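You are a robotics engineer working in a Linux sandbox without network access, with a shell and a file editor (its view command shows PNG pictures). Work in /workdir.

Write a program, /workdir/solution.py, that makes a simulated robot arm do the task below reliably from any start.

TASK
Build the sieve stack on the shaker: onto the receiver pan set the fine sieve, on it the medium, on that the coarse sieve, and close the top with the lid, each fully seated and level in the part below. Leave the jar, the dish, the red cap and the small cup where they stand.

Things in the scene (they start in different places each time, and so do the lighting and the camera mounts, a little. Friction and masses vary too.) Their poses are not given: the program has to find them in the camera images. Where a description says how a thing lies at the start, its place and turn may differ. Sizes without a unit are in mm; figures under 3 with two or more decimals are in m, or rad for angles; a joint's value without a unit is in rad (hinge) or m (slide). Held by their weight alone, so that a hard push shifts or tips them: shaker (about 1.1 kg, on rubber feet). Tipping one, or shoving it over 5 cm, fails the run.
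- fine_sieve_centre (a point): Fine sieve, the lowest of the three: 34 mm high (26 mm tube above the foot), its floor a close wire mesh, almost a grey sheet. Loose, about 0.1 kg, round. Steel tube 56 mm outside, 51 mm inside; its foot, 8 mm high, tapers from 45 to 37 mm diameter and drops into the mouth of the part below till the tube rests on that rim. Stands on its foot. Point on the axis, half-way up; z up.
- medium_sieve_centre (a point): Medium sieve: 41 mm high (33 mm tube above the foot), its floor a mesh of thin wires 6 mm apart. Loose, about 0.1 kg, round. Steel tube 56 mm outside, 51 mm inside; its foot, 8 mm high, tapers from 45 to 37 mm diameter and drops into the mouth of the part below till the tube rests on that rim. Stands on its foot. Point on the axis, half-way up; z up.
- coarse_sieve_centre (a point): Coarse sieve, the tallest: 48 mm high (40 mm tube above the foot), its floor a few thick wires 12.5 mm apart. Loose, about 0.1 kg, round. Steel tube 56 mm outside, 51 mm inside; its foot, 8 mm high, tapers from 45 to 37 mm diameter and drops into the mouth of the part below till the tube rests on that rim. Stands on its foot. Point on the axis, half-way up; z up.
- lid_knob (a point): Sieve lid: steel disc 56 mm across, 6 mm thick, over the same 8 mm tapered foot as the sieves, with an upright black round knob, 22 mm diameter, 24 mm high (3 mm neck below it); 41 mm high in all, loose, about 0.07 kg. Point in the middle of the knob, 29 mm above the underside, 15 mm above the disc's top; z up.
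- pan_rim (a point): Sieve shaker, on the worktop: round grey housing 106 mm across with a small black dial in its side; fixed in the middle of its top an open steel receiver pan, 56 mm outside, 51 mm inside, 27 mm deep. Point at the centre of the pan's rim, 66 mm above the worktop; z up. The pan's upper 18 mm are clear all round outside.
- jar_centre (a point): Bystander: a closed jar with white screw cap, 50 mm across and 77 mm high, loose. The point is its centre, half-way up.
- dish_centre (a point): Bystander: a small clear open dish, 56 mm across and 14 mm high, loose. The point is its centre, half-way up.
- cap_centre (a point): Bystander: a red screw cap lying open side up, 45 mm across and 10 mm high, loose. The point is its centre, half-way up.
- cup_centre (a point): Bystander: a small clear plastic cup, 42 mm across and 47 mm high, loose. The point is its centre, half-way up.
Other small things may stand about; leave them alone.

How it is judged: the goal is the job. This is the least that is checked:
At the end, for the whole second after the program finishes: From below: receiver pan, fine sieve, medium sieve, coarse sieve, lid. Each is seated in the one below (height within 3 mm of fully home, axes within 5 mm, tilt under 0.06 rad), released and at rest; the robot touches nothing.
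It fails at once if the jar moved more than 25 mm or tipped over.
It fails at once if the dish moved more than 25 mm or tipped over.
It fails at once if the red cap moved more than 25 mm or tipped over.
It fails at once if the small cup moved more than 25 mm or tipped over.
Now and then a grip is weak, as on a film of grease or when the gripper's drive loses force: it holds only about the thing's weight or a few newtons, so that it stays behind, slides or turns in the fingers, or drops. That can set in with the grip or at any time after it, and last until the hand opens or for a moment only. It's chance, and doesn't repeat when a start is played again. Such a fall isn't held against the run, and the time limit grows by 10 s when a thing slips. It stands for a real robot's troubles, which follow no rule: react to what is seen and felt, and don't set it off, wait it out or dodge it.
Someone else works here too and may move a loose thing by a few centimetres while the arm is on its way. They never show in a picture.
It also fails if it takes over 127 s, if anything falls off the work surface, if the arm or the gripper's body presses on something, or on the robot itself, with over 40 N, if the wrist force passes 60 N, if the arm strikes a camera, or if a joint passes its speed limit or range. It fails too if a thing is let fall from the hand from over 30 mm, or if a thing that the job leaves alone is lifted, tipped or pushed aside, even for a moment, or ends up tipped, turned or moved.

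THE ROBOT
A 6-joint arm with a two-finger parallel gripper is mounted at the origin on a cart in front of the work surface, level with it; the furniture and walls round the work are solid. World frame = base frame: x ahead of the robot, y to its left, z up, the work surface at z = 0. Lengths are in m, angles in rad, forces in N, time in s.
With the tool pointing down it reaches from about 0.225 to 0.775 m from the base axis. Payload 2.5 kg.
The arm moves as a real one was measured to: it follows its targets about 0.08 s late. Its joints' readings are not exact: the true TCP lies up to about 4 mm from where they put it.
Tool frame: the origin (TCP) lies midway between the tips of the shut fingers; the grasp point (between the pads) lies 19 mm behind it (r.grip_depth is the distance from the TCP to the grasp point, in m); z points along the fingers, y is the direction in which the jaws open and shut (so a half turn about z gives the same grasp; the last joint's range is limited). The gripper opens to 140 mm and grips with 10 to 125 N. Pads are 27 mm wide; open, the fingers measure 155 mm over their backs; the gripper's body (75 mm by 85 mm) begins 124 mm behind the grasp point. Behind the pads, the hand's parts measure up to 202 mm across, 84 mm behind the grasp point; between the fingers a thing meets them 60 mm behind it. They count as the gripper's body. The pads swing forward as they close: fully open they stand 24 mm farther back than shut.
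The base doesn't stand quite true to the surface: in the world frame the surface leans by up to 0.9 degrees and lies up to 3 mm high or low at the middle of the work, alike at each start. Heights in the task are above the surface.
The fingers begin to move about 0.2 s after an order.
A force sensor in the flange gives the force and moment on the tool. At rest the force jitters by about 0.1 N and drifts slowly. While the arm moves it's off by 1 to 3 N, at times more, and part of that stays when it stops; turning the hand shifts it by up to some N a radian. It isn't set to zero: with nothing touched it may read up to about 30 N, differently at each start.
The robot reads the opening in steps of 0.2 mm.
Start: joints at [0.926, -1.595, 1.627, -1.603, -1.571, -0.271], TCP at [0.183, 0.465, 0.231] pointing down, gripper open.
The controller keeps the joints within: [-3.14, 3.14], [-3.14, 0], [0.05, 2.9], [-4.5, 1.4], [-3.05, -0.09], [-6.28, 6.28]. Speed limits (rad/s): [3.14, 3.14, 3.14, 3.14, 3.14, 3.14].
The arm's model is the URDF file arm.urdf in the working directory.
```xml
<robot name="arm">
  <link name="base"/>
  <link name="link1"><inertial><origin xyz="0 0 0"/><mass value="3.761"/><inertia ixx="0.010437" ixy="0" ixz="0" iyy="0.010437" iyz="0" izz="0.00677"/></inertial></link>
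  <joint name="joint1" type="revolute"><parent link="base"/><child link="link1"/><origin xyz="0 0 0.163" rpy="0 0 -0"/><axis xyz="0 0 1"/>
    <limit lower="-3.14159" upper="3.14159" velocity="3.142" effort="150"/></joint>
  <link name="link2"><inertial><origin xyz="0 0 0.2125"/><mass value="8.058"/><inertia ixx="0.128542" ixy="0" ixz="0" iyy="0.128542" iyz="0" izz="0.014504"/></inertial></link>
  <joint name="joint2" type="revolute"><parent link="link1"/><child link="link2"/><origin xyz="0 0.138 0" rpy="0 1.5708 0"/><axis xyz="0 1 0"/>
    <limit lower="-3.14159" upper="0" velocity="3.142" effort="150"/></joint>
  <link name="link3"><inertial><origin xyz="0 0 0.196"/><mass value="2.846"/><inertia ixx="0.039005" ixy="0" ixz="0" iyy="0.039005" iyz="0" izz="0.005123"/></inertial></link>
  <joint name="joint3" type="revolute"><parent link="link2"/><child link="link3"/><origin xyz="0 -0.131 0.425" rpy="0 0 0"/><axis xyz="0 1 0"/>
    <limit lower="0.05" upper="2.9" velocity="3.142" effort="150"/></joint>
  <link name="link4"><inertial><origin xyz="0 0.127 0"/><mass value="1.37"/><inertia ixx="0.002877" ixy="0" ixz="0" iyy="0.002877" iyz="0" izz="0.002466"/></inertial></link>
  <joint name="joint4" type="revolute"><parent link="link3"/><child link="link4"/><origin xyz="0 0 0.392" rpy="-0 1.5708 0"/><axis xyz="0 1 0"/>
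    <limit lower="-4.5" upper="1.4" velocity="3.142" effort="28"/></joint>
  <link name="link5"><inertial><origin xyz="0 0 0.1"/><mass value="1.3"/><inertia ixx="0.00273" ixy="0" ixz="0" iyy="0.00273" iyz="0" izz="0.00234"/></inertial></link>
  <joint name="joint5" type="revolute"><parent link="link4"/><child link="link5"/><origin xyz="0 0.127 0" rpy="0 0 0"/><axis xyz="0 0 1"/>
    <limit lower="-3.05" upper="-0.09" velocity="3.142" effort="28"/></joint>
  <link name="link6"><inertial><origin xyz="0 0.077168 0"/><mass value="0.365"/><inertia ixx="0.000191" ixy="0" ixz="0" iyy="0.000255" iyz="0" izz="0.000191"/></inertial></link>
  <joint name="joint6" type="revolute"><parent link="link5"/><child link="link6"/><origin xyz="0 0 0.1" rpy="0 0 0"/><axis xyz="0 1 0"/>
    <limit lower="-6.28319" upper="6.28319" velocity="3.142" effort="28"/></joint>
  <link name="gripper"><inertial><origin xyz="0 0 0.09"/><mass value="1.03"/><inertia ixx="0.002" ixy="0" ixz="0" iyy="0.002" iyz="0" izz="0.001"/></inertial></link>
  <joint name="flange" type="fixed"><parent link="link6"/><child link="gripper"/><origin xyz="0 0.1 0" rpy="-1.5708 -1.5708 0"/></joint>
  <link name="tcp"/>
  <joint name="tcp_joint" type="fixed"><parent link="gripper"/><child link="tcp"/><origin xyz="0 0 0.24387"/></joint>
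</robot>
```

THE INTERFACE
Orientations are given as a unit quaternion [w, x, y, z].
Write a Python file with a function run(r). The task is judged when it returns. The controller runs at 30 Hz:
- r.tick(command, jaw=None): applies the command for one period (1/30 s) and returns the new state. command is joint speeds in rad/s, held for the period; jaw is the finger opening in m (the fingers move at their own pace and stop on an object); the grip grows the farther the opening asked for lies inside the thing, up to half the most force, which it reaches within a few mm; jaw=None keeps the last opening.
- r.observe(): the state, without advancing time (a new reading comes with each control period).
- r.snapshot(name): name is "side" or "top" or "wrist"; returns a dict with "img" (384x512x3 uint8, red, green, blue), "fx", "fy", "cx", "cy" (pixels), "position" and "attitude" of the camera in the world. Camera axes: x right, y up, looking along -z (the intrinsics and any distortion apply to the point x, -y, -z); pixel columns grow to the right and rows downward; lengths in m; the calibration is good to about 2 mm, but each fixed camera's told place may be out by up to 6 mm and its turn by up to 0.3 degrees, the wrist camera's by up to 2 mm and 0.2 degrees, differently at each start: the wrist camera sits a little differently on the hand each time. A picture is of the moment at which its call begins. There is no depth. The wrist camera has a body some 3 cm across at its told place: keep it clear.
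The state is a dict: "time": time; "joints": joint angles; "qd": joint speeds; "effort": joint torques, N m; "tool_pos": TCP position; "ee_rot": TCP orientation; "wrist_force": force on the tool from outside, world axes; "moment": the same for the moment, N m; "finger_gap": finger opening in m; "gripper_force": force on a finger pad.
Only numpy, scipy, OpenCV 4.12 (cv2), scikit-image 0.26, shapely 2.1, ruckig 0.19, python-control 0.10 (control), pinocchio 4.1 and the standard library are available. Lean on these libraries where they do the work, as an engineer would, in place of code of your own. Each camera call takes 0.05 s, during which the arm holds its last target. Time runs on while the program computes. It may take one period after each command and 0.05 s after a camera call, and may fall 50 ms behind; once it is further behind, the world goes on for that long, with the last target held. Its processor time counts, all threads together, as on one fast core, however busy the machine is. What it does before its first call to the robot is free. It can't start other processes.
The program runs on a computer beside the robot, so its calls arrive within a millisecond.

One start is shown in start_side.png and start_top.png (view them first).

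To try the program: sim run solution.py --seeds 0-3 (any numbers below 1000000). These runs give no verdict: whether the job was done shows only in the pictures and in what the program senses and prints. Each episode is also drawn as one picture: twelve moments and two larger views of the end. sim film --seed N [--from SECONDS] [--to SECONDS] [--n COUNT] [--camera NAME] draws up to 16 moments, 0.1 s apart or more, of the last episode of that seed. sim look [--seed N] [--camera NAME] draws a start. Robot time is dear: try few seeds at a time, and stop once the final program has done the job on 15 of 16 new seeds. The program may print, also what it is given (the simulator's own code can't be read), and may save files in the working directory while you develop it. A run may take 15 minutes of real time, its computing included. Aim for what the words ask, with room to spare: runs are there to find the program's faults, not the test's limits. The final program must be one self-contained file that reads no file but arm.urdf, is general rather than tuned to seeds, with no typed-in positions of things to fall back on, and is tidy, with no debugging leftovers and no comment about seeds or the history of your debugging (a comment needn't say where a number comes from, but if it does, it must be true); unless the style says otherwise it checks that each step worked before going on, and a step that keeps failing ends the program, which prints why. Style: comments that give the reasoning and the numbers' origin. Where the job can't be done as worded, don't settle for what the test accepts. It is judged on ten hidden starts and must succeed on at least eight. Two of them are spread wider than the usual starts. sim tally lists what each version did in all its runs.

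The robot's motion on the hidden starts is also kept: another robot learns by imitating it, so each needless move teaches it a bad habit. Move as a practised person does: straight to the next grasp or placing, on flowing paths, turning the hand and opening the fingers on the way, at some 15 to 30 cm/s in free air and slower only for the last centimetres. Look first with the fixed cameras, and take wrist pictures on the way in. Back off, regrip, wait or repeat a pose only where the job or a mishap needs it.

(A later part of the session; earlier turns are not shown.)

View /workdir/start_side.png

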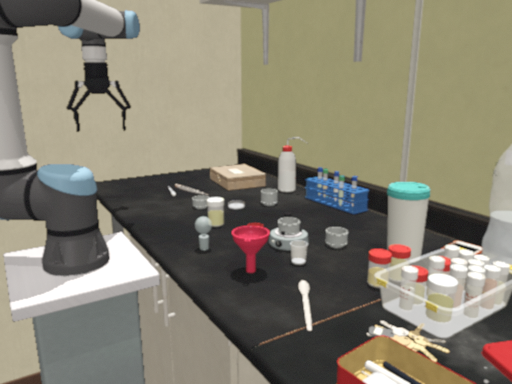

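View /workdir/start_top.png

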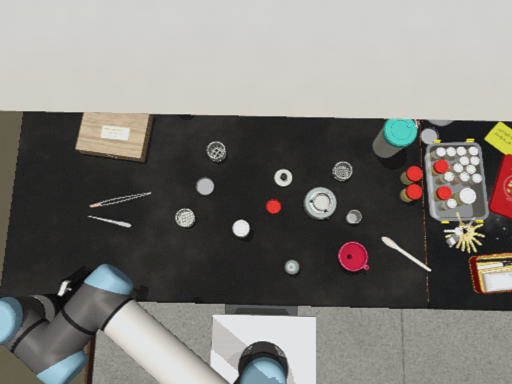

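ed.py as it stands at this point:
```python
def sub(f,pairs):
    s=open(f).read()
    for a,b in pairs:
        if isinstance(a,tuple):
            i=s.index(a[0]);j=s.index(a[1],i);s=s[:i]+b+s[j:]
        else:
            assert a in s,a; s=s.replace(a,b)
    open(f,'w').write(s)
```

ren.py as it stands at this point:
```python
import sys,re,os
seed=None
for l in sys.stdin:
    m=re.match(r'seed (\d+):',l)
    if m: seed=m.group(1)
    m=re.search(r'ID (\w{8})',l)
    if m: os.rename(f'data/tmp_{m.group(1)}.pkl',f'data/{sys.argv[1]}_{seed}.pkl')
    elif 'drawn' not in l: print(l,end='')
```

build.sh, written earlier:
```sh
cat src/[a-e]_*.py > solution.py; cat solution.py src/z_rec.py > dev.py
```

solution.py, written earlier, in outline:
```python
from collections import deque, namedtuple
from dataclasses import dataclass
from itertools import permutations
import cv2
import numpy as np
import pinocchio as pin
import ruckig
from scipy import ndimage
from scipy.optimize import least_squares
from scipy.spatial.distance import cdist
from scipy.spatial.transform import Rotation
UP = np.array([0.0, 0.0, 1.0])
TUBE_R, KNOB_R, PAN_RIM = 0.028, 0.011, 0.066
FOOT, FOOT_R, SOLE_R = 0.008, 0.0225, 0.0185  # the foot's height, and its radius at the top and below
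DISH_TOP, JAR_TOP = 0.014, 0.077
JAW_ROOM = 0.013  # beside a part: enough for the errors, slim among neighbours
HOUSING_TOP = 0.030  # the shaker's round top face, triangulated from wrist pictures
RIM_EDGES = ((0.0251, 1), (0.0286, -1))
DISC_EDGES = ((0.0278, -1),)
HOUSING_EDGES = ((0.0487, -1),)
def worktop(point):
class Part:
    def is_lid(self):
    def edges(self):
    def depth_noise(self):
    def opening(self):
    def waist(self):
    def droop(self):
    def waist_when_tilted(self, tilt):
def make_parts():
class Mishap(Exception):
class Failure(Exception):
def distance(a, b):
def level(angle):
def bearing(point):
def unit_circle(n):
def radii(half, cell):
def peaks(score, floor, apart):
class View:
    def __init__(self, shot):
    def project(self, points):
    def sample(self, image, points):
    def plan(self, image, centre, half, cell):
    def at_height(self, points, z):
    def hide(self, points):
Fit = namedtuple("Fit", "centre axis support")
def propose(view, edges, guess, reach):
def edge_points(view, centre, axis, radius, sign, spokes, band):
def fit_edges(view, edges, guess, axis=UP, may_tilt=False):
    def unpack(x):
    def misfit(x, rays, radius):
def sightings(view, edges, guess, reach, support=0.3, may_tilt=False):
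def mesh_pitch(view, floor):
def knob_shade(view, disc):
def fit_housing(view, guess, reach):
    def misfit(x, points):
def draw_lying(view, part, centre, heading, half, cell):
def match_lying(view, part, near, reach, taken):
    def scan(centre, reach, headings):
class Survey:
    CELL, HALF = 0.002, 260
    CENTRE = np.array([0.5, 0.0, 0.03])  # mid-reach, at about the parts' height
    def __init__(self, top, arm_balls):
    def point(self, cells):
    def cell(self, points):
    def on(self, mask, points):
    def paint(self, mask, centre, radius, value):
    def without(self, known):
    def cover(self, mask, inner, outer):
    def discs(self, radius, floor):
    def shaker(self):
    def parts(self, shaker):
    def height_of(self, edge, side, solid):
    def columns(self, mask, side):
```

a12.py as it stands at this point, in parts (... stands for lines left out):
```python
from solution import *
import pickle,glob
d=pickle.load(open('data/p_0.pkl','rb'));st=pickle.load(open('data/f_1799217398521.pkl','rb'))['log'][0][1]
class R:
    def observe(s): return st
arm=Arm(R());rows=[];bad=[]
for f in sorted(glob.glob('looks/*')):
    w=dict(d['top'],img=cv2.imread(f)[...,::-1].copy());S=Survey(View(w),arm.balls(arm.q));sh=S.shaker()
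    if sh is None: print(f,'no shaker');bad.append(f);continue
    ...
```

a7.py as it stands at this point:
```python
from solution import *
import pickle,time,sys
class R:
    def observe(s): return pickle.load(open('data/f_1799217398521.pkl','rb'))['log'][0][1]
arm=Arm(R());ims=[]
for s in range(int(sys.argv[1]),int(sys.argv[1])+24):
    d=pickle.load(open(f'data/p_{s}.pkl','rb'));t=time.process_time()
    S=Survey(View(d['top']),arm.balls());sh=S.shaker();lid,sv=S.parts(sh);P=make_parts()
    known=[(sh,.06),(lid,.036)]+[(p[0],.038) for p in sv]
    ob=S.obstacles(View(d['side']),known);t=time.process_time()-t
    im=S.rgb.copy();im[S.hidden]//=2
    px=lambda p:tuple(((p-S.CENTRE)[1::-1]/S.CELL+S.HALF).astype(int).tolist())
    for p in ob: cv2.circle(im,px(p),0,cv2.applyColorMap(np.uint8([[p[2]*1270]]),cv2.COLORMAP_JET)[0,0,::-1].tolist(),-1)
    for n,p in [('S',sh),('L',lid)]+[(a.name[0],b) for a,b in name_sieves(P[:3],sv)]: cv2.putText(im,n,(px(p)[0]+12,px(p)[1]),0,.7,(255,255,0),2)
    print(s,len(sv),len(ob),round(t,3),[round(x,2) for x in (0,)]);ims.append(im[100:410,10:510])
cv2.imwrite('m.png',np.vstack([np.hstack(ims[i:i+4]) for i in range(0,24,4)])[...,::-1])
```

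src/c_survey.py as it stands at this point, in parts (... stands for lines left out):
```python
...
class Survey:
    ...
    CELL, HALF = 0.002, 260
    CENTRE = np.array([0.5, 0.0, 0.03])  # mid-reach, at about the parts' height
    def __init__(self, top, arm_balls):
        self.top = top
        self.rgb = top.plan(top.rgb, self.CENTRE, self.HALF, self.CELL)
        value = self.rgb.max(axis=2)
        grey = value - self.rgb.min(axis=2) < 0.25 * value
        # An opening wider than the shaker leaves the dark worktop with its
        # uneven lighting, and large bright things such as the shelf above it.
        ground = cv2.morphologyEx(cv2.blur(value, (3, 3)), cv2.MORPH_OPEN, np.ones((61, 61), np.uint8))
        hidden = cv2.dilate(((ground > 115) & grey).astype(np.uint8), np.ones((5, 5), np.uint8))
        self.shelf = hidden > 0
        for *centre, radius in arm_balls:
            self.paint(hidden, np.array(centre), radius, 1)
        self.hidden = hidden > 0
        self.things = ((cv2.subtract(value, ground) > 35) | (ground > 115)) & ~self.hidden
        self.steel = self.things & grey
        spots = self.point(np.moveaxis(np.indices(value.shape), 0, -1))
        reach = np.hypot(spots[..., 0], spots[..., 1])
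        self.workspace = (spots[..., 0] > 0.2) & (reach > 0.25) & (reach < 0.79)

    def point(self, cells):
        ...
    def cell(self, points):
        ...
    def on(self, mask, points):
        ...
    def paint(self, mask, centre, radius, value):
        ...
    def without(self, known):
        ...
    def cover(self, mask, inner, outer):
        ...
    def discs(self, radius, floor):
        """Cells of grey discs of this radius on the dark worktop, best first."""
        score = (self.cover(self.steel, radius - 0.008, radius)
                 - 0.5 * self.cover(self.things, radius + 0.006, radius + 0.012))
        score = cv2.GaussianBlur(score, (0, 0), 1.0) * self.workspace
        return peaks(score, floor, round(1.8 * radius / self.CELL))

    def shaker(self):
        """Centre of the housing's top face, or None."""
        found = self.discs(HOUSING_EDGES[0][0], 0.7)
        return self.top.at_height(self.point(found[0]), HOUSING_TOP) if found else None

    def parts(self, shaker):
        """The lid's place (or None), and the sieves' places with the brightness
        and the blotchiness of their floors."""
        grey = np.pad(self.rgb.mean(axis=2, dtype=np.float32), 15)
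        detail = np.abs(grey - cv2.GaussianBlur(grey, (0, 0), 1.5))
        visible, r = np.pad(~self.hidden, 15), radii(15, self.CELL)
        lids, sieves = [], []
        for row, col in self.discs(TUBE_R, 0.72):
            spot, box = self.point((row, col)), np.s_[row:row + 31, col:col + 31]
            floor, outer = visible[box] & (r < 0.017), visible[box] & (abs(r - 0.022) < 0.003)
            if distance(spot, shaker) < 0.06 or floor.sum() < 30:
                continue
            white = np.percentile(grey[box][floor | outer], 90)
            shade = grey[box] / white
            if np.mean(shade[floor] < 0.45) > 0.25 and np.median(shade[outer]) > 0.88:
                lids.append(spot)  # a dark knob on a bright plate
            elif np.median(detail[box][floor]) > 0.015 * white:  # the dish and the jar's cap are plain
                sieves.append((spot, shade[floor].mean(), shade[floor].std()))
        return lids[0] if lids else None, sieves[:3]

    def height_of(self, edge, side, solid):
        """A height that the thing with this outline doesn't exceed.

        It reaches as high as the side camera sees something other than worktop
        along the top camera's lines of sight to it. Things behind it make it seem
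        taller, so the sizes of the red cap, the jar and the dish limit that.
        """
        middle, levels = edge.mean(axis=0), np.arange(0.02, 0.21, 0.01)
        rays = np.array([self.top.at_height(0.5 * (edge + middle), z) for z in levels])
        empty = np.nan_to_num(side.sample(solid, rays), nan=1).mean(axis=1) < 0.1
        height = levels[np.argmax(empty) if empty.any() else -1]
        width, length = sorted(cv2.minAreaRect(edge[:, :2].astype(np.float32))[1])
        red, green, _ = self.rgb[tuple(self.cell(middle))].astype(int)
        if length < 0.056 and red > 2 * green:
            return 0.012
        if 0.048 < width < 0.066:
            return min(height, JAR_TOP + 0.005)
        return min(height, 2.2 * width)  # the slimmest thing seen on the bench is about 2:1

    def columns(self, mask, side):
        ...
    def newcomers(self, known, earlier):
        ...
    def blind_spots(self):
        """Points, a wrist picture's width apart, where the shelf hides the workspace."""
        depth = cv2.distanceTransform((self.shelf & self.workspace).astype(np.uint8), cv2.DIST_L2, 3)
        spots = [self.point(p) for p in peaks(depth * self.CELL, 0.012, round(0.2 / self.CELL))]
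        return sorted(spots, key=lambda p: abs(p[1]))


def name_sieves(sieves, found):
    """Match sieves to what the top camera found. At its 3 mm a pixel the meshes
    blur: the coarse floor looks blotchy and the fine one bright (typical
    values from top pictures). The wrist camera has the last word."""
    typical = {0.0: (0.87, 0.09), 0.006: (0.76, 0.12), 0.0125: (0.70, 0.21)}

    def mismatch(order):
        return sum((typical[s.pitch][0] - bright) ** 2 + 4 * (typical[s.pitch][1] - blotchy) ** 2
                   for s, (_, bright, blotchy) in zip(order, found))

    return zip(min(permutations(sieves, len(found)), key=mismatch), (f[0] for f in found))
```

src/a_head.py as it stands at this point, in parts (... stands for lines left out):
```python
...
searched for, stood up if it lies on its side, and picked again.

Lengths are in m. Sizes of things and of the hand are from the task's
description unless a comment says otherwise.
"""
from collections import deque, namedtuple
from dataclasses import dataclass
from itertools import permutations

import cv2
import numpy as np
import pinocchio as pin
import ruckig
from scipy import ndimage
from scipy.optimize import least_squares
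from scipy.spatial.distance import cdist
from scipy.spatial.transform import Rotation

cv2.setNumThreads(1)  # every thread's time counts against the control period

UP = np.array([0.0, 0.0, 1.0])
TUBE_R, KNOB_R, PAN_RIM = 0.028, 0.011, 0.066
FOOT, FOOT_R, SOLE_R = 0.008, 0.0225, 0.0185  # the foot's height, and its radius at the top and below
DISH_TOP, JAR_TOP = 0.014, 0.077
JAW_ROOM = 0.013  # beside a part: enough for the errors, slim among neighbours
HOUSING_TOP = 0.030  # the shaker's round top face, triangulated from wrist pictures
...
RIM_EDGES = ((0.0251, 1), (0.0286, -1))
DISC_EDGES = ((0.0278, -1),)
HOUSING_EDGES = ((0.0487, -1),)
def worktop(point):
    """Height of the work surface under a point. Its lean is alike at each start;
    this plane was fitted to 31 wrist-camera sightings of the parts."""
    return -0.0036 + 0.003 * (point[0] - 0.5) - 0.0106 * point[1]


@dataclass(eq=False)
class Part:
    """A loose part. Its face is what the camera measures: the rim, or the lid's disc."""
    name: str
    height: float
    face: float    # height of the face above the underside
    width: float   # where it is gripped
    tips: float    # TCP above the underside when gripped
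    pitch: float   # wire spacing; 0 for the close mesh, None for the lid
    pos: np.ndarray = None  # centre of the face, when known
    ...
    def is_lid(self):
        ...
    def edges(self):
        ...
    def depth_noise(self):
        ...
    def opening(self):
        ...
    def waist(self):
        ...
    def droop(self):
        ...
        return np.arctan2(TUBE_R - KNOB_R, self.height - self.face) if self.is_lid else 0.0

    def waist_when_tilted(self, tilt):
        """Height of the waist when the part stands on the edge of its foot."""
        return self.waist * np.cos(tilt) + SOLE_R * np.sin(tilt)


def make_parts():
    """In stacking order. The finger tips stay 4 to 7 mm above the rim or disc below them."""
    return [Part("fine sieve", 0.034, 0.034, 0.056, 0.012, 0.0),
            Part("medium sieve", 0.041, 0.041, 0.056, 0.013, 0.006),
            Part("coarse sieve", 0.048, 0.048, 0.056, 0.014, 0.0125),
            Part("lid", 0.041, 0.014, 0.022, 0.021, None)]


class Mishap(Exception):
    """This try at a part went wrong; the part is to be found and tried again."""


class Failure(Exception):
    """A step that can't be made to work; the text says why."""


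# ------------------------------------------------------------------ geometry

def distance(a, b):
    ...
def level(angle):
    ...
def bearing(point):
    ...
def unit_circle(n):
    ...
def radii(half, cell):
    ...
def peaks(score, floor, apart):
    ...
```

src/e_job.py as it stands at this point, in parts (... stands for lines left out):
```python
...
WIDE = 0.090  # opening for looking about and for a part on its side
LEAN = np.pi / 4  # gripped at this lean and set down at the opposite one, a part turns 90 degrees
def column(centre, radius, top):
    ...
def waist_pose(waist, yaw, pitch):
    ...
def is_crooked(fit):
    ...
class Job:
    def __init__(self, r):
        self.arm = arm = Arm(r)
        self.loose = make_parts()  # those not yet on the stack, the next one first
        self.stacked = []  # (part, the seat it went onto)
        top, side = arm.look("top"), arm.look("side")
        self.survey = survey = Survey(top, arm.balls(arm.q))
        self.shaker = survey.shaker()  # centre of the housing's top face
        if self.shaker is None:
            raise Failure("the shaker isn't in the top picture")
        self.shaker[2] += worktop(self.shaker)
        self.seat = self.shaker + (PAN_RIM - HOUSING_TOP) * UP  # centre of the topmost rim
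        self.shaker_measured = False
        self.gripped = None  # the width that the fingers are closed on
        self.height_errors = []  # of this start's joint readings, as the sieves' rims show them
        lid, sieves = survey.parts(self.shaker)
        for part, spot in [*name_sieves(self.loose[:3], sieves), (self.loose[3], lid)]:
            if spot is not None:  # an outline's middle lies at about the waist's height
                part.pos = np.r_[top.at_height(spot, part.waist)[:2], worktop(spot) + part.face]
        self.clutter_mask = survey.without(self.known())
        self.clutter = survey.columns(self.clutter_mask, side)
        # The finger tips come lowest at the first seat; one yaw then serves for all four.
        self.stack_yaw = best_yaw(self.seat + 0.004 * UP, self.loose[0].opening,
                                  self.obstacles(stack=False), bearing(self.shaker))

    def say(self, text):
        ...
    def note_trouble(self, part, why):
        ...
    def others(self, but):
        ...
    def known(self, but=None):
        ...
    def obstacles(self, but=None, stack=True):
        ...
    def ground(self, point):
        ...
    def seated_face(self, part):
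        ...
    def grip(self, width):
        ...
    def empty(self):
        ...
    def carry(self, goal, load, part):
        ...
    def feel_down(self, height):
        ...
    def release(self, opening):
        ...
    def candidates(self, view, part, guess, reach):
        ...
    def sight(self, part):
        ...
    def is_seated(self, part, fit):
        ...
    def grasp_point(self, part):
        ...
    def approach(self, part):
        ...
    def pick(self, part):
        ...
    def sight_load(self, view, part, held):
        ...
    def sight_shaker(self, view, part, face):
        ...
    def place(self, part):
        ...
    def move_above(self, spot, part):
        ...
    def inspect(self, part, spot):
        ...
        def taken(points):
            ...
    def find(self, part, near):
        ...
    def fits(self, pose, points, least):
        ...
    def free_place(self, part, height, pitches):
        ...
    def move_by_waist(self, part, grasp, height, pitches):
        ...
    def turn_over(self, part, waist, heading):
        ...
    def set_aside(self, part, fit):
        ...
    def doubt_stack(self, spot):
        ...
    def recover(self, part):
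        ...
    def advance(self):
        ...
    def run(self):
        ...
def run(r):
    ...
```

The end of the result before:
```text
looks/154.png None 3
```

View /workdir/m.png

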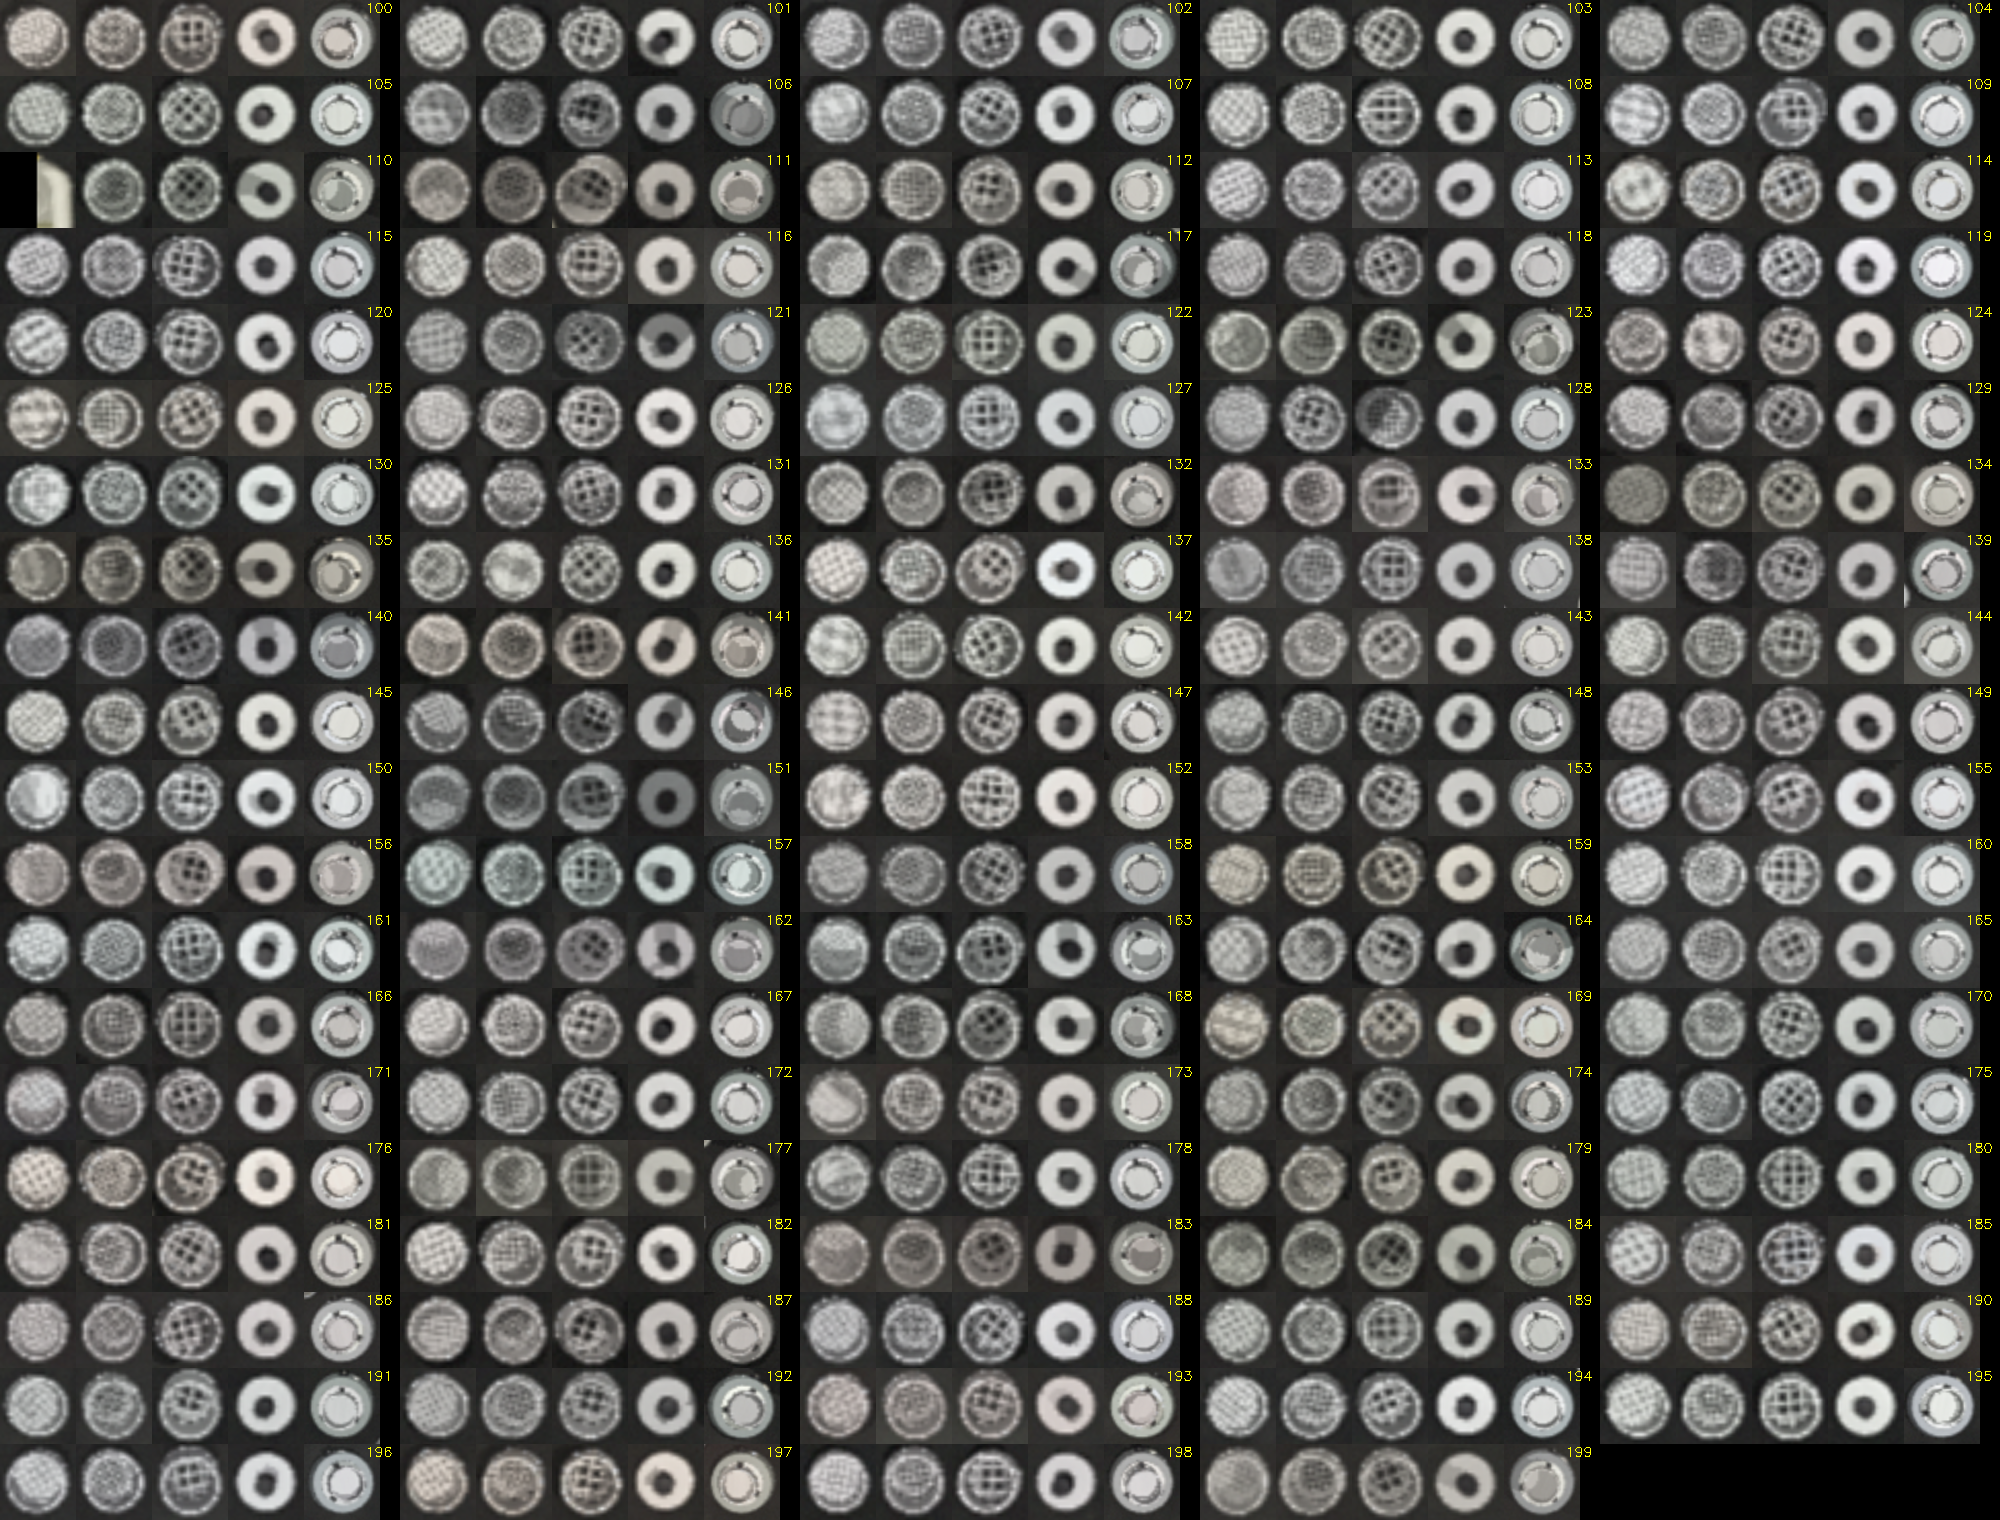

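```bash
cd /workdir; cat > a13.py <<'E'
from solution import *
import pickle,glob,matplotlib.pyplot as plt
d=pickle.load(open('data/p_0.pkl','rb'));st=pickle.load(open('data/f_1799217398521.pkl','rb'))['log'][0][1]
class R:
    def observe(s): return st
arm=Arm(R());F=[];ims=[]
for f in sorted(glob.glob('looks/*')):
    s=int(f[6:9]);S=Survey(View(dict(d['top'],img=cv2.imread(f)[...,::-1].copy())),arm.balls(arm.q));sh=S.shaker();lid,sv=S.parts(sh)
    n=dict((a.name[0],b) for a,b in name_sieves(make_parts()[:3],sv));n['l']=lid
    if s in(124,136):n['f'],n['m']=n['m'],n['f']
    if s==128:n['c'],n['m']=n['m'],n['c']
    if s in(110,154):ims.append(S.rgb[120:400])
    g=np.pad(S.rgb.mean(axis=2,dtype=np.float32),20);r=radii(20,.002);det=abs(g-cv2.GaussianBlur(g,(0,0),1.5))
    sc=cv2.GaussianBlur(S.cover(S.steel,.02,.028)-.5*S.cover(S.things,.034,.04),(0,0),1)
    for row,col in S.discs(TUBE_R,.6):
        p=S.point((row,col))
        if distance(p,sh)<.06:continue
        lab=next((k for k,v in n.items() if v is not None and distance(v,p)<.01),'o')
        b=np.s_[row:row+41,col:col+41];G=g[b];wh=np.percentile(G[r<.025],90);sh_=G/wh
        off=(S.top.eye-p)[:2]/S.top.eye[2]*.017/.002;rf=np.hypot(*(np.mgrid[-20:21,-20:21]-off[:,None,None]))*.002<.014
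        e=cv2.morphologyEx(g,cv2.MORPH_BLACKHAT,cv2.getStructuringElement(2,(7,7)))[b]/wh
        F.append((s,lab,sc[row,col],np.median(det[b][r<.017])/wh,np.median(det[b][r<.022])/wh,np.mean(sh_[r<.017]<.45),np.median(sh_[abs(r-.022)<.003]),np.percentile(sh_[r<.017],20)/np.median(sh_[abs(r-.022)<.003]),sh_[rf].mean(),np.percentile(e[rf],90),np.percentile(sh_[rf],80),*p[:2]))
pickle.dump(F,open('F.pkl','wb'))
X=np.array([f[2:] for f in F]);L=np.array([f[1] for f in F]);fig,a=plt.subplots(2,3,figsize=(19,12));nm='score tex17 tex22 dark outer knobratio bright holes p80 x y'.split()
for ax,(i,j) in zip(a.flat,((0,1),(0,2),(3,4),(5,7),(6,7),(10,9))):
    for k in 'fmclo':ax.plot(X[L==k,i],X[L==k,j],'.',label=k)
    ax.set_xlabel(nm[i]);ax.set_ylabel(nm[j]);ax.legend()
plt.tight_layout();plt.savefig('p.png');cv2.imwrite('m.png',cv2.resize(np.hstack(ims),None,fx=1.8,fy=1.8)[...,::-1])
for f in F:
    if f[0] in(110,154):print(f[:2],np.round(f[2:],3))
E
python a13.py
```

View /workdir/p.png

View /workdir/m.png

```text
(110, 'm') [0.981 0.04  0.044 0.027 0.752 0.702 0.574 0.149 0.637 0.436 0.134]
(110, 'o') [0.978 0.015 0.018 0.    0.788 0.884 0.808 0.052 0.967 0.684 0.138]
(110, 'c') [0.976 0.056 0.065 0.169 0.854 0.585 0.59  0.442 0.75  0.45  0.036]
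(110, 'o') [9.580e-01 1.000e-03 2.000e-03 0.000e+00 9.850e-01 1.008e+00 9.940e-01
 3.000e-03 9.950e-01 4.840e-01 2.020e-01]
(110, 'l') [0.955 0.057 0.044 0.364 0.992 0.246 0.544 0.05  0.781 0.48  0.298]
(110, 'o') [ 0.826  0.002  0.006  0.     0.958  1.032  0.994  0.015  1.     0.648
 -0.012]
(110, 'f') [ 0.769  0.029  0.024  0.462  0.76   0.     0.708  0.012  0.962  0.466
 -0.52 ]
(110, 'o') [ 0.713  0.001  0.002  0.     0.877  0.917  0.882  0.002  0.94   0.67
 -0.348]
(154, 'm') [ 0.974  0.031  0.037  0.009  0.868  0.626  0.579  0.148  0.626  0.424
 -0.174]
(154, 'f') [ 0.959  0.027  0.029  0.     0.922  0.756  0.739  0.151  0.795  0.706
 -0.092]
(154, 'o') [9.570e-01 1.000e-03 2.000e-03 0.000e+00 9.860e-01 1.005e+00 9.920e-01
 5.000e-03 9.950e-01 5.360e-01 1.820e-01]
(154, 'c') [0.949 0.056 0.039 0.364 0.79  0.286 0.513 0.088 0.784 0.452 0.216]
(154, 'o') [ 0.916  0.068  0.06   0.213  0.882  0.5    0.52   0.373  0.657  0.692
 -0.006]
(154, 'o') [0.859 0.002 0.005 0.    0.956 1.036 0.993 0.009 0.997 0.51  0.318]
(154, 'o') [ 0.727  0.001  0.002  0.     0.888  0.913  0.88   0.002  0.938  0.678
 -0.344]
(154, 'o') [ 0.675  0.034  0.032  0.12   0.742  0.914  0.888  0.056  1.008  0.478
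 -0.51 ]
```

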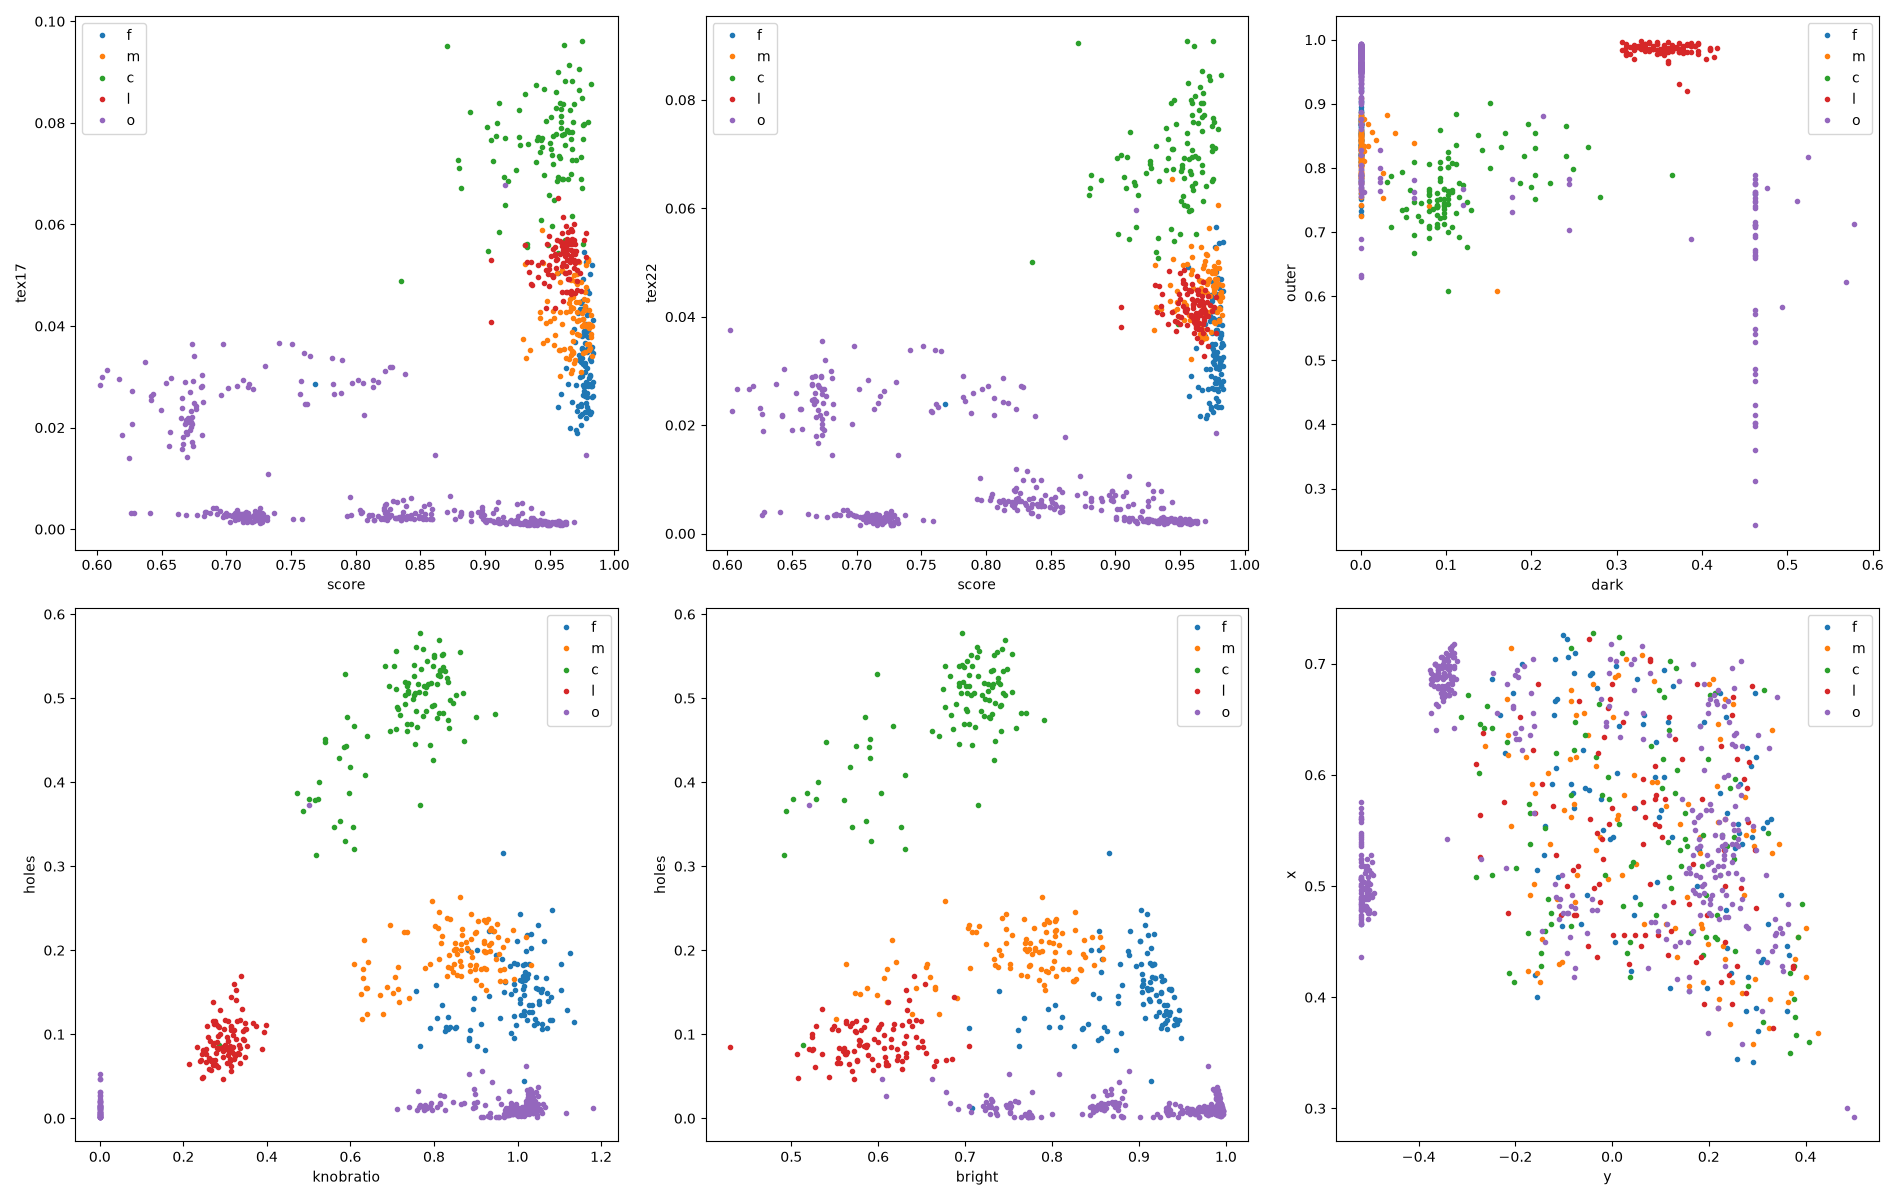

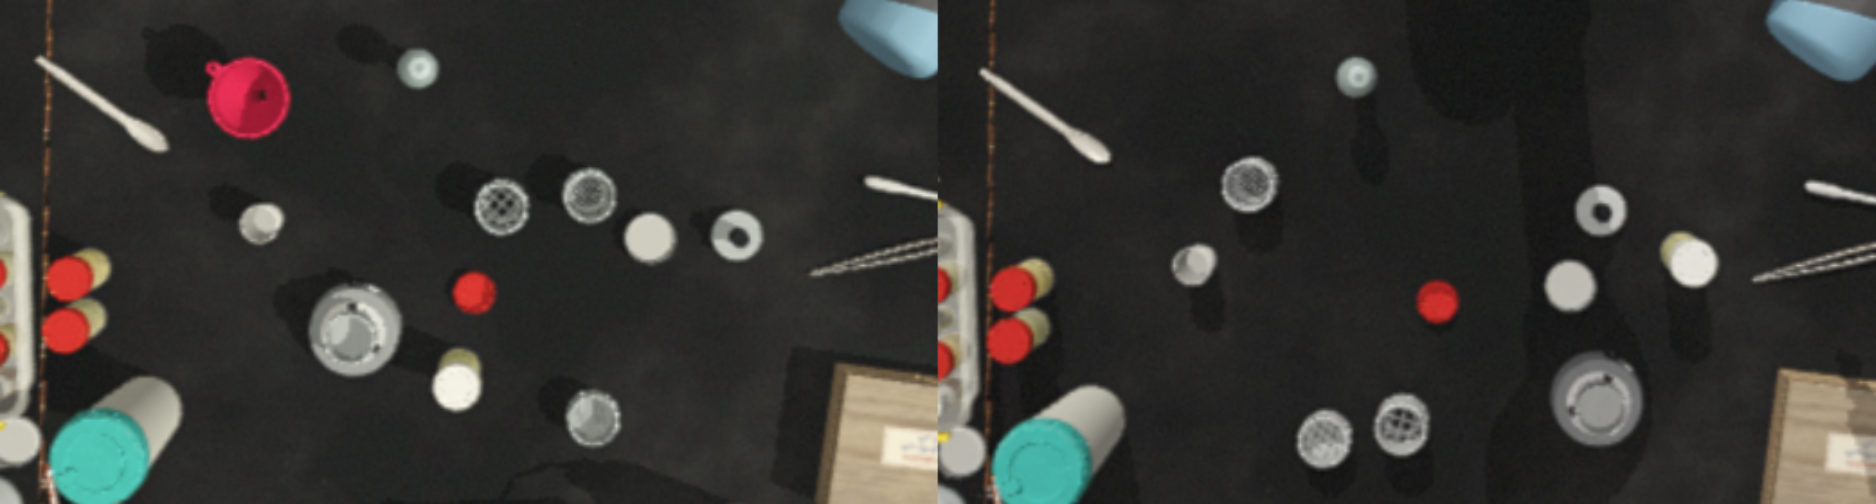

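```bash
cd /workdir; python - <<'E'
from ed import sub
sub('src/c_survey.py',[(("    def parts(self","    def height_of"),'''    def identify(self, parts, shaker):
        """Pairs of a part and the place where it seems to be. At 3 mm a pixel the
        meshes blur, so this is a first guess; the wrist camera has the last word."""
        grey = self.rgb.mean(axis=2, dtype=np.float32)
        detail = np.abs(grey - cv2.GaussianBlur(grey, (0, 0), 1.5))
        holes = cv2.morphologyEx(grey, cv2.MORPH_BLACKHAT, cv2.getStructuringElement(cv2.MORPH_ELLIPSE, (7, 7)))
        offsets = np.mgrid[-14:15, -14:15] * self.CELL
        r, found = np.hypot(*offsets), []
        for (row, col), roundness in self.discs(TUBE_R, 0.72):
            spot, box = self.point((row, col)), np.s_[row - 14:row + 15, col - 14:col + 15]
            shown = ~self.hidden[box]
            parallax = 0.017 * (self.top.eye - spot)[:2] / self.top.eye[2]  # of a floor below the outline
            floor = shown & (np.hypot(*(offsets - parallax[:, None, None])) < 0.014)
            middle, outer = shown & (r < 0.017), shown & (abs(r - 0.022) < 0.003)
            if distance(spot, shaker) < 0.06 or floor.sum() < 25:
                continue
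            white = np.percentile(grey[box][shown & (r < 0.025)], 90)
            texture = np.median(detail[box][middle]) / white
            if texture > 0.008:  # the dish and the jar's cap are plainer
                look = (np.percentile(grey[box][middle], 20) / np.median(grey[box][outer]),
                        np.percentile(holes[box][floor], 90) / white, grey[box][floor].mean() / white)
                found.append((roundness + 5 * min(texture, 0.04), spot, look))
        found = sorted(found, key=lambda f: -f[0])[:len(parts)]
        unlike = cdist([p.look for p in parts], np.reshape([f[2] for f in found], (-1, 3)),
                       "sqeuclidean", w=(0.3, 2, 1))
        return [(parts[i], found[j][1]) for i, j in zip(*linear_sum_assignment(unlike))]

'''),
('''"""Cells of grey discs of this radius on the dark worktop, best first."""''','''"""Cells and scores of grey discs of this radius on the dark worktop, best first."""'''),
("        return peaks(score, floor, round(1.8 * radius / self.CELL))","        return [(p, score[tuple(p)]) for p in peaks(score, floor, round(1.8 * radius / self.CELL))]"),
("self.point(found[0]), HOUSING_TOP","self.point(found[0][0]), HOUSING_TOP"),
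("(spots[..., 0] > 0.2) & (reach > 0.25)","(spots[..., 0] > 0.2) & (abs(spots[..., 1]) < 0.48) & (reach > 0.25)"),
])
s=open('src/c_survey.py').read();s=s[:s.index("def name_sieves")];open('src/c_survey.py','w').write(s)
sub('src/a_head.py',[("from itertools import permutations\n",""),("import least_squares","import least_squares, linear_sum_assignment"),
("    pos: np.ndarray","    look: tuple    # see make_parts\n    pos: np.ndarray"),
(("def make_parts","class Mishap"),'''def make_parts():
    """In stacking order. The finger tips stay 4 to 7 mm above the rim or disc below them.

    The look is what is typical in a hundred top pictures: the brightness of the
    middle against the edge, the depth of small dark holes, the floor's brightness.
    """
    return [Part("fine sieve", 0.034, 0.034, 0.056, 0.012, 0.0, (0.98, 0.15, 0.89)),
            Part("medium sieve", 0.041, 0.041, 0.056, 0.013, 0.006, (0.85, 0.19, 0.75)),
            Part("coarse sieve", 0.048, 0.048, 0.056, 0.014, 0.0125, (0.73, 0.48, 0.68)),
            Part("lid", 0.041, 0.014, 0.022, 0.021, None, (0.30, 0.09, 0.59))]


''')])
sub('src/e_job.py',[(("        lid, sieves = survey.parts","        self.clutter_mask ="),'''        for part, spot in survey.identify(self.loose, self.shaker):
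            # An outline's middle lies at about the waist's height.
            part.pos = np.r_[top.at_height(spot, part.waist)[:2], worktop(spot) + part.face]
''')])
E
sh build.sh; cat > a14.py <<'E'
from solution import *
import pickle,glob
d=pickle.load(open('data/p_0.pkl','rb'));st=pickle.load(open('data/f_1799217398521.pkl','rb'))['log'][0][1];F=pickle.load(open('F.pkl','rb'))
class R:
    def observe(s): return st
arm=Arm(R())
for f in sorted(glob.glob('looks/*')):
    s=int(f[6:9]);S=Survey(View(dict(d['top'],img=cv2.imread(f)[...,::-1].copy())),arm.balls(arm.q))
    o=[(p.name[0],next((x[1] for x in F if x[0]==s and distance(x[-2:],sp)<.01),'?'),sp[:2].round(2)) for p,sp in S.identify(make_parts(),S.shaker())]
    if len(o)<4 or any(a!=b for a,b,_ in o):print(s,o)
E
python a14.py; sim run dev.py --seeds 21,22,110,154,106,151,128,146 | python ren.py r | grep -v -e '   held' -e printed | cut -c1-200
```

```text
110 [('f', 'o', array([0.68, 0.14])), ('m', 'm', array([0.44, 0.13])), ('c', 'c', array([0.45, 0.04])), ('l', 'l', array([0.48, 0.3 ]))]
154 [('f', 'f', array([ 0.71, -0.09])), ('m', 'm', array([ 0.42, -0.17])), ('c', 'o', array([ 0.69, -0.01])), ('l', 'c', array([0.45, 0.22]))]
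seed 21: ran (26.22 s, 0.09 s of it while the program computed)
  peaks (forces smoothed over 0.04 s; joint_speed as a share of its limit): {'wrist_N': 10.68, 'joint_speed': 0.48}
       sight fine sieve [579.1 158.   28.6] [-8.9 -4.8 -0.4] 0.85 [0. 0. 1.]
       shaker [-4.8 -3.3 -0. ]
       contact 1.2
       seated [0.6 0.2 3.2] [-0.4  0.2 -0. ] 0.53
      6.1 s  fine sieve seated
       sight medium sieve [476.2 276.2  33.6] [-1.8 -3.4 -0.7] 0.63 [0. 0. 1.]
       shaker [ 0.2 -0.   0. ]
       contact 0.8
       seated [0.2 0.  1.2] [-0.2  0.   0. ] 0.58
     13.1 s  medium sieve seated
       sight coarse sieve [ 522.4 -309.2   48.3] [-3.2  2.6  0.5] 0.81 [0. 0. 1.]
       shaker [-0.  -0.2  0. ]
       contact 0.2
       seated [0.8 0.1 1.2] [0.3 0.1 0. ] 0.69
     18.6 s  coarse sieve seated
       sight lid [442.8 -79.6  15.2] [ 1.4 -0.7  4.1] 1.0 [0. 0. 1.]
       shaker [ 0.3 -0.1  0. ]
       contact 0.4
       seated [ 3.7 -0.   8.7] [ 1.2 -0.1 -0. ] 0.53
     24.1 s  lid seated
seed 22: ran (23.45 s, 0.12 s of it while the program computed)
  peaks (forces smoothed over 0.04 s; joint_speed as a share of its limit): {'wrist_N': 13.12, 'joint_speed': 0.28}
       sight fine sieve [551.2 319.9  25.5] [-2.5  4.1 -1.7] 0.59 [0. 0. 1.]
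       shaker [ 1.2  5.3 -0. ]
       contact 1.1
       seated [0.5 0.4 3.4] [-0.6 -0.   0. ] 0.6
      5.7 s  fine sieve seated
       sight medium sieve [453.  142.1  34.6] [-2.8 -3.5 -1.2] 0.76 [0. 0. 1.]
       shaker [-0.  -0.1  0. ]
       contact 0.8
       seated [0.2 0.3 1.3] [-0.2  0.1  0. ] 0.74
     10.1 s  medium sieve seated
       sight coarse sieve [ 658.9 -214.2   46.7] [-0.9  0.9 -0.5] 0.74 [0. 0. 1.]
       shaker [-0.3 -0.2  0. ]
       contact 0.6
       seated [0.1 0.2 0.9] [-0.3  0.1  0. ] 0.78
     16.1 s  coarse sieve seated
       sight lid [ 559.1 -124.5   11.1] [ 0.3 -1.4 -0.8] 0.96 [0. 0. 1.]
       shaker [-0.2 -0.1  0. ]
       contact 0.4
       seated [-0.8 -0.3 -2.2] [-0.2 -0.  -0. ] 0.68
     21.3 s  lid seated
seed 110: ran (25.92 s, 0.08 s of it while the program computed)
  peaks (forces smoothed over 0.04 s; joint_speed as a share of its limit): {'wrist_N': 10.18, 'joint_speed': 0.29}
       sight fine sieve [689.3 126.5  30.1] [8.5 4.  0.5] 0.65 [0. 0. 1.]
       shaker [12.3  0.9  0. ]
       contact 1.3
       seated [0.2 0.3 1.2] [-0.2  0.4  0. ] 0.62
      6.5 s  fine sieve seated
       sight medium sieve [436.3 115.6  36.1] [-4.7  2.4  0.1] 0.7 [0. 0. 1.]
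       shaker [0.1 0.  0. ]
       contact 0.8
       seated [-0.3  0.3  0.4] [-0.4  0.3  0. ] 0.67
     12.1 s  medium sieve seated
       sight coarse sieve [450.6  17.5  44.8] [-4.   2.6  0.7] 0.78 [0. 0. 1.]
       shaker [ 0.4 -0.   0. ]
       contact 0.7
       seated [-0.4  0.1 -0.2] [-0.3  0.1  0. ] 0.74
     17.0 s  coarse sieve seated
       sight lid [478.9 285.1   8.2] [-4.2  0.8  0.9] 0.92 [0. 0. 1.]
       shaker [0.5 0.1 0. ]
       contact -1.5
       seated [-0.3 -0.2 -2.2] [ 0.3 -0.3  0. ] 0.64
     23.8 s  lid seated
seed 154: ran (26.44 s, 0.14 s of it while the program computed)
  peaks (forces smoothed over 0.04 s; joint_speed as a share of its limit): {'wrist_N': 11.36, 'joint_speed': 0.38}
       sight fine sieve [ 709.8 -109.    33.5] [6.9 2.1 1.3] 0.44 [0. 0. 1.]
       shaker [10.6  1.5  0. ]
       contact 0.6
       seated [-0.1  0.1  0.7] [-0.3  0.   0. ] 0.53
      7.3 s  fine sieve seated
       sight medium sieve [ 422.9 -198.4   39.6] [-4.2 -0.9  0.4] 0.41 [0. 0. 1.]
       shaker [0.2 0.  0. ]
       contact -0.6
       seated [ 0.1  0.  -2.3] [0.8 0.4 0. ] 0.61
     14.2 s  medium sieve seated
       sight coarse sieve [690.1 -22.7  45.3] [-3.1 -0.1  0.1] 0.61 [0. 0. 1.]
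       shaker [ 0.2 -0.1  0. ]
       contact 2.1
       seated [-0.4 -0.1  0.5] [-0.6 -0.1  0. ] 0.64
     19.1 s  coarse sieve seated
       sight lid [446.5 198.    7.8] [-4.4 -1.5 -0.4] 0.89 [0. 0. 1.]
       shaker [0.5 0.2 0. ]
       contact -0.5
       seated [-1.1 -0.5 -4.7] [0.2 0.  0. ] 0.67
     24.3 s  lid seated
seed 106: ran (23.26 s, 0.06 s of it while the program computed)
  peaks (forces smoothed over 0.04 s; joint_speed as a share of its limit): {'wrist_N': 11.61, 'joint_speed': 0.51}
       sight fine sieve [435.2 280.   27.2] [ 0.   4.4 -0.1] 0.62 [0. 0. 1.]
       shaker [5.3 9.3 0. ]
       contact 0.7
       seated [0.5 0.3 2.2] [-0.1 -0.   0. ] 0.53
      4.9 s  fine sieve seated
       sight medium sieve [ 563.1 -118.    39.7] [-3.5 -2.7  0.9] 0.75 [0. 0. 1.]
       shaker [-0.4 -0.2  0. ]
       contact 0.6
       seated [-0.1  0.3 -0.5] [0.  0.4 0. ] 0.56
     11.1 s  medium sieve seated
       sight coarse sieve [587.   96.7  43.7] [-2.8 -2.7  0.1] 0.76 [0. 0. 1.]
       shaker [-0.2  0.  -0. ]
       contact 0.8
       seated [0.3 0.3 1.9] [-0.3 -0.   0. ] 0.62
     15.9 s  coarse sieve seated
       sight lid [459.   61.1   9.5] [-3.1 -2.6 -0.1] 1.0 [0. 0. 1.]
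       shaker [ 0.1  0.4 -0. ]
       contact 0.4
       seated [-0.7 -0.7 -2.7] [ 0.  -0.2  0. ] 0.62
     21.1 s  lid seated
seed 151: ran (25.47 s, 0.07 s of it while the program computed)
  peaks (forces smoothed over 0.04 s; joint_speed as a share of its limit): {'wrist_N': 10.25, 'joint_speed': 0.37}
       sight fine sieve [ 640.6 -115.2   33. ] [2.2 1.9 0.9] 0.67 [0. 0. 1.]
       shaker [ 5.7  0.9 -0. ]
       contact 0.4
       seated [ 0.1 -0.1  1.6] [-0.4 -0.2  0. ] 0.55
      6.9 s  fine sieve seated
       sight medium sieve [528.8 218.1  34.6] [-3.9 -1.5 -0.6] 0.85 [0. 0. 1.]
       shaker [ 0.1  0.1 -0. ]
       contact -0.2
       seated [0.5 0.2 1.3] [0.1 0.1 0. ] 0.6
     11.8 s  medium sieve seated
       sight coarse sieve [ 599.  -217.4   47.1] [-5.2  2.1  0.1] 0.85 [0. 0. 1.]
       shaker [-0.3 -0.  -0. ]
       contact -1.0
       seated [0.5 0.4 1.5] [0.  0.2 0. ] 0.62
     18.1 s  coarse sieve seated
       sight lid [530.3  -7.1  11.7] [-5.  -1.3  1.2] 0.97 [0. 0. 1.]
       shaker [-0.4  0.1 -0. ]
       contact -0.7
       seated [-0.8 -0.3 -3.5] [ 0.2 -0.   0. ] 0.65
     23.3 s  lid seated
seed 128: ran (26.12 s, 0.09 s of it while the program computed)
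  peaks (forces smoothed over 0.04 s; joint_speed as a share of its limit): {'wrist_N': 11.3, 'joint_speed': 0.34}
       sight fine sieve [ 698.5 -128.5   32.5] [1.7 0.7 0.2] 0.56 [0. 0. 1.]
       shaker [ 4.7 -0.  -0. ]
       contact 0.7
       seated [0.2 0.1 1.4] [-0.3  0.   0. ] 0.41
      6.6 s  fine sieve seated
       sight medium sieve [383.8 351.1  32.5] [-3.3 -2.1 -0.9] 0.73 [0. 0. 1.]
       shaker [0.3 0.2 0. ]
       contact 0.3
       seated [ 0.2  0.2 -0.4] [ 0.3  0.2 -0. ] 0.53
     13.4 s  medium sieve seated
       sight coarse sieve [495.5 165.2  40.1] [-1.5  1.1 -2.5] 0.53 [0. 0. 1.]
       shaker [0.4 0.4 0. ]
       contact -0.5
       seated [0.6 0.2 1.4] [0.1 0.2 0. ] 0.57
     18.9 s  coarse sieve seated
       sight lid [473.2 -59.   11.2] [-2.2  0.5  0.3] 0.89 [0. 0. 1.]
       shaker [0.2 0.4 0. ]
       contact -1.1
       seated [-0.6 -0.1 -3.2] [ 0.3 -0.   0. ] 0.61
     24.0 s  lid seated
seed 146: ran (23.11 s, 0.07 s of it while the program computed)
  peaks (forces smoothed over 0.04 s; joint_speed as a share of its limit): {'wrist_N': 10.84, 'joint_speed': 0.34}
       sight fine sieve [468.6 226.6  25.2] [-2.6 -4.5 -2.6] 0.67 [0. 0. 1.]
       shaker [-0.7 -5.2 -0. ]
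       contact 1.1
       seated [ 0.8 -0.   3.7] [-0.4  0.  -0. ] 0.67
      6.1 s  fine sieve seated
       sight medium sieve [586.7  29.   34.6] [-3.8  2.4 -2.7] 0.77 [0. 0. 1.]
       shaker [-0.8 -0.   0. ]
       contact 0.8
       seated [0.5 0.1 2.3] [-0.3  0.2  0. ] 0.76
     10.7 s  medium sieve seated
       sight coarse sieve [ 433.9 -189.1   43.1] [-5.6  4.5 -3.1] 0.76 [0. 0. 1.]
       shaker [0.3 0.9 0. ]
       contact -0.0
       seated [ 0.8 -0.   2. ] [ 0.1  0.  -0. ] 0.69
     15.7 s  coarse sieve seated
       sight lid [490.2  63.4  12.1] [-1.9  2.6  2.5] 0.86 [0. 0. 1.]
       shaker [-0.2 -0.4 -0. ]
       contact 0.4
       seated [ 4.5 -0.6 11.6] [ 1.2 -0.4  0. ] 0.46
     21.0 s  lid seated
8 run
```

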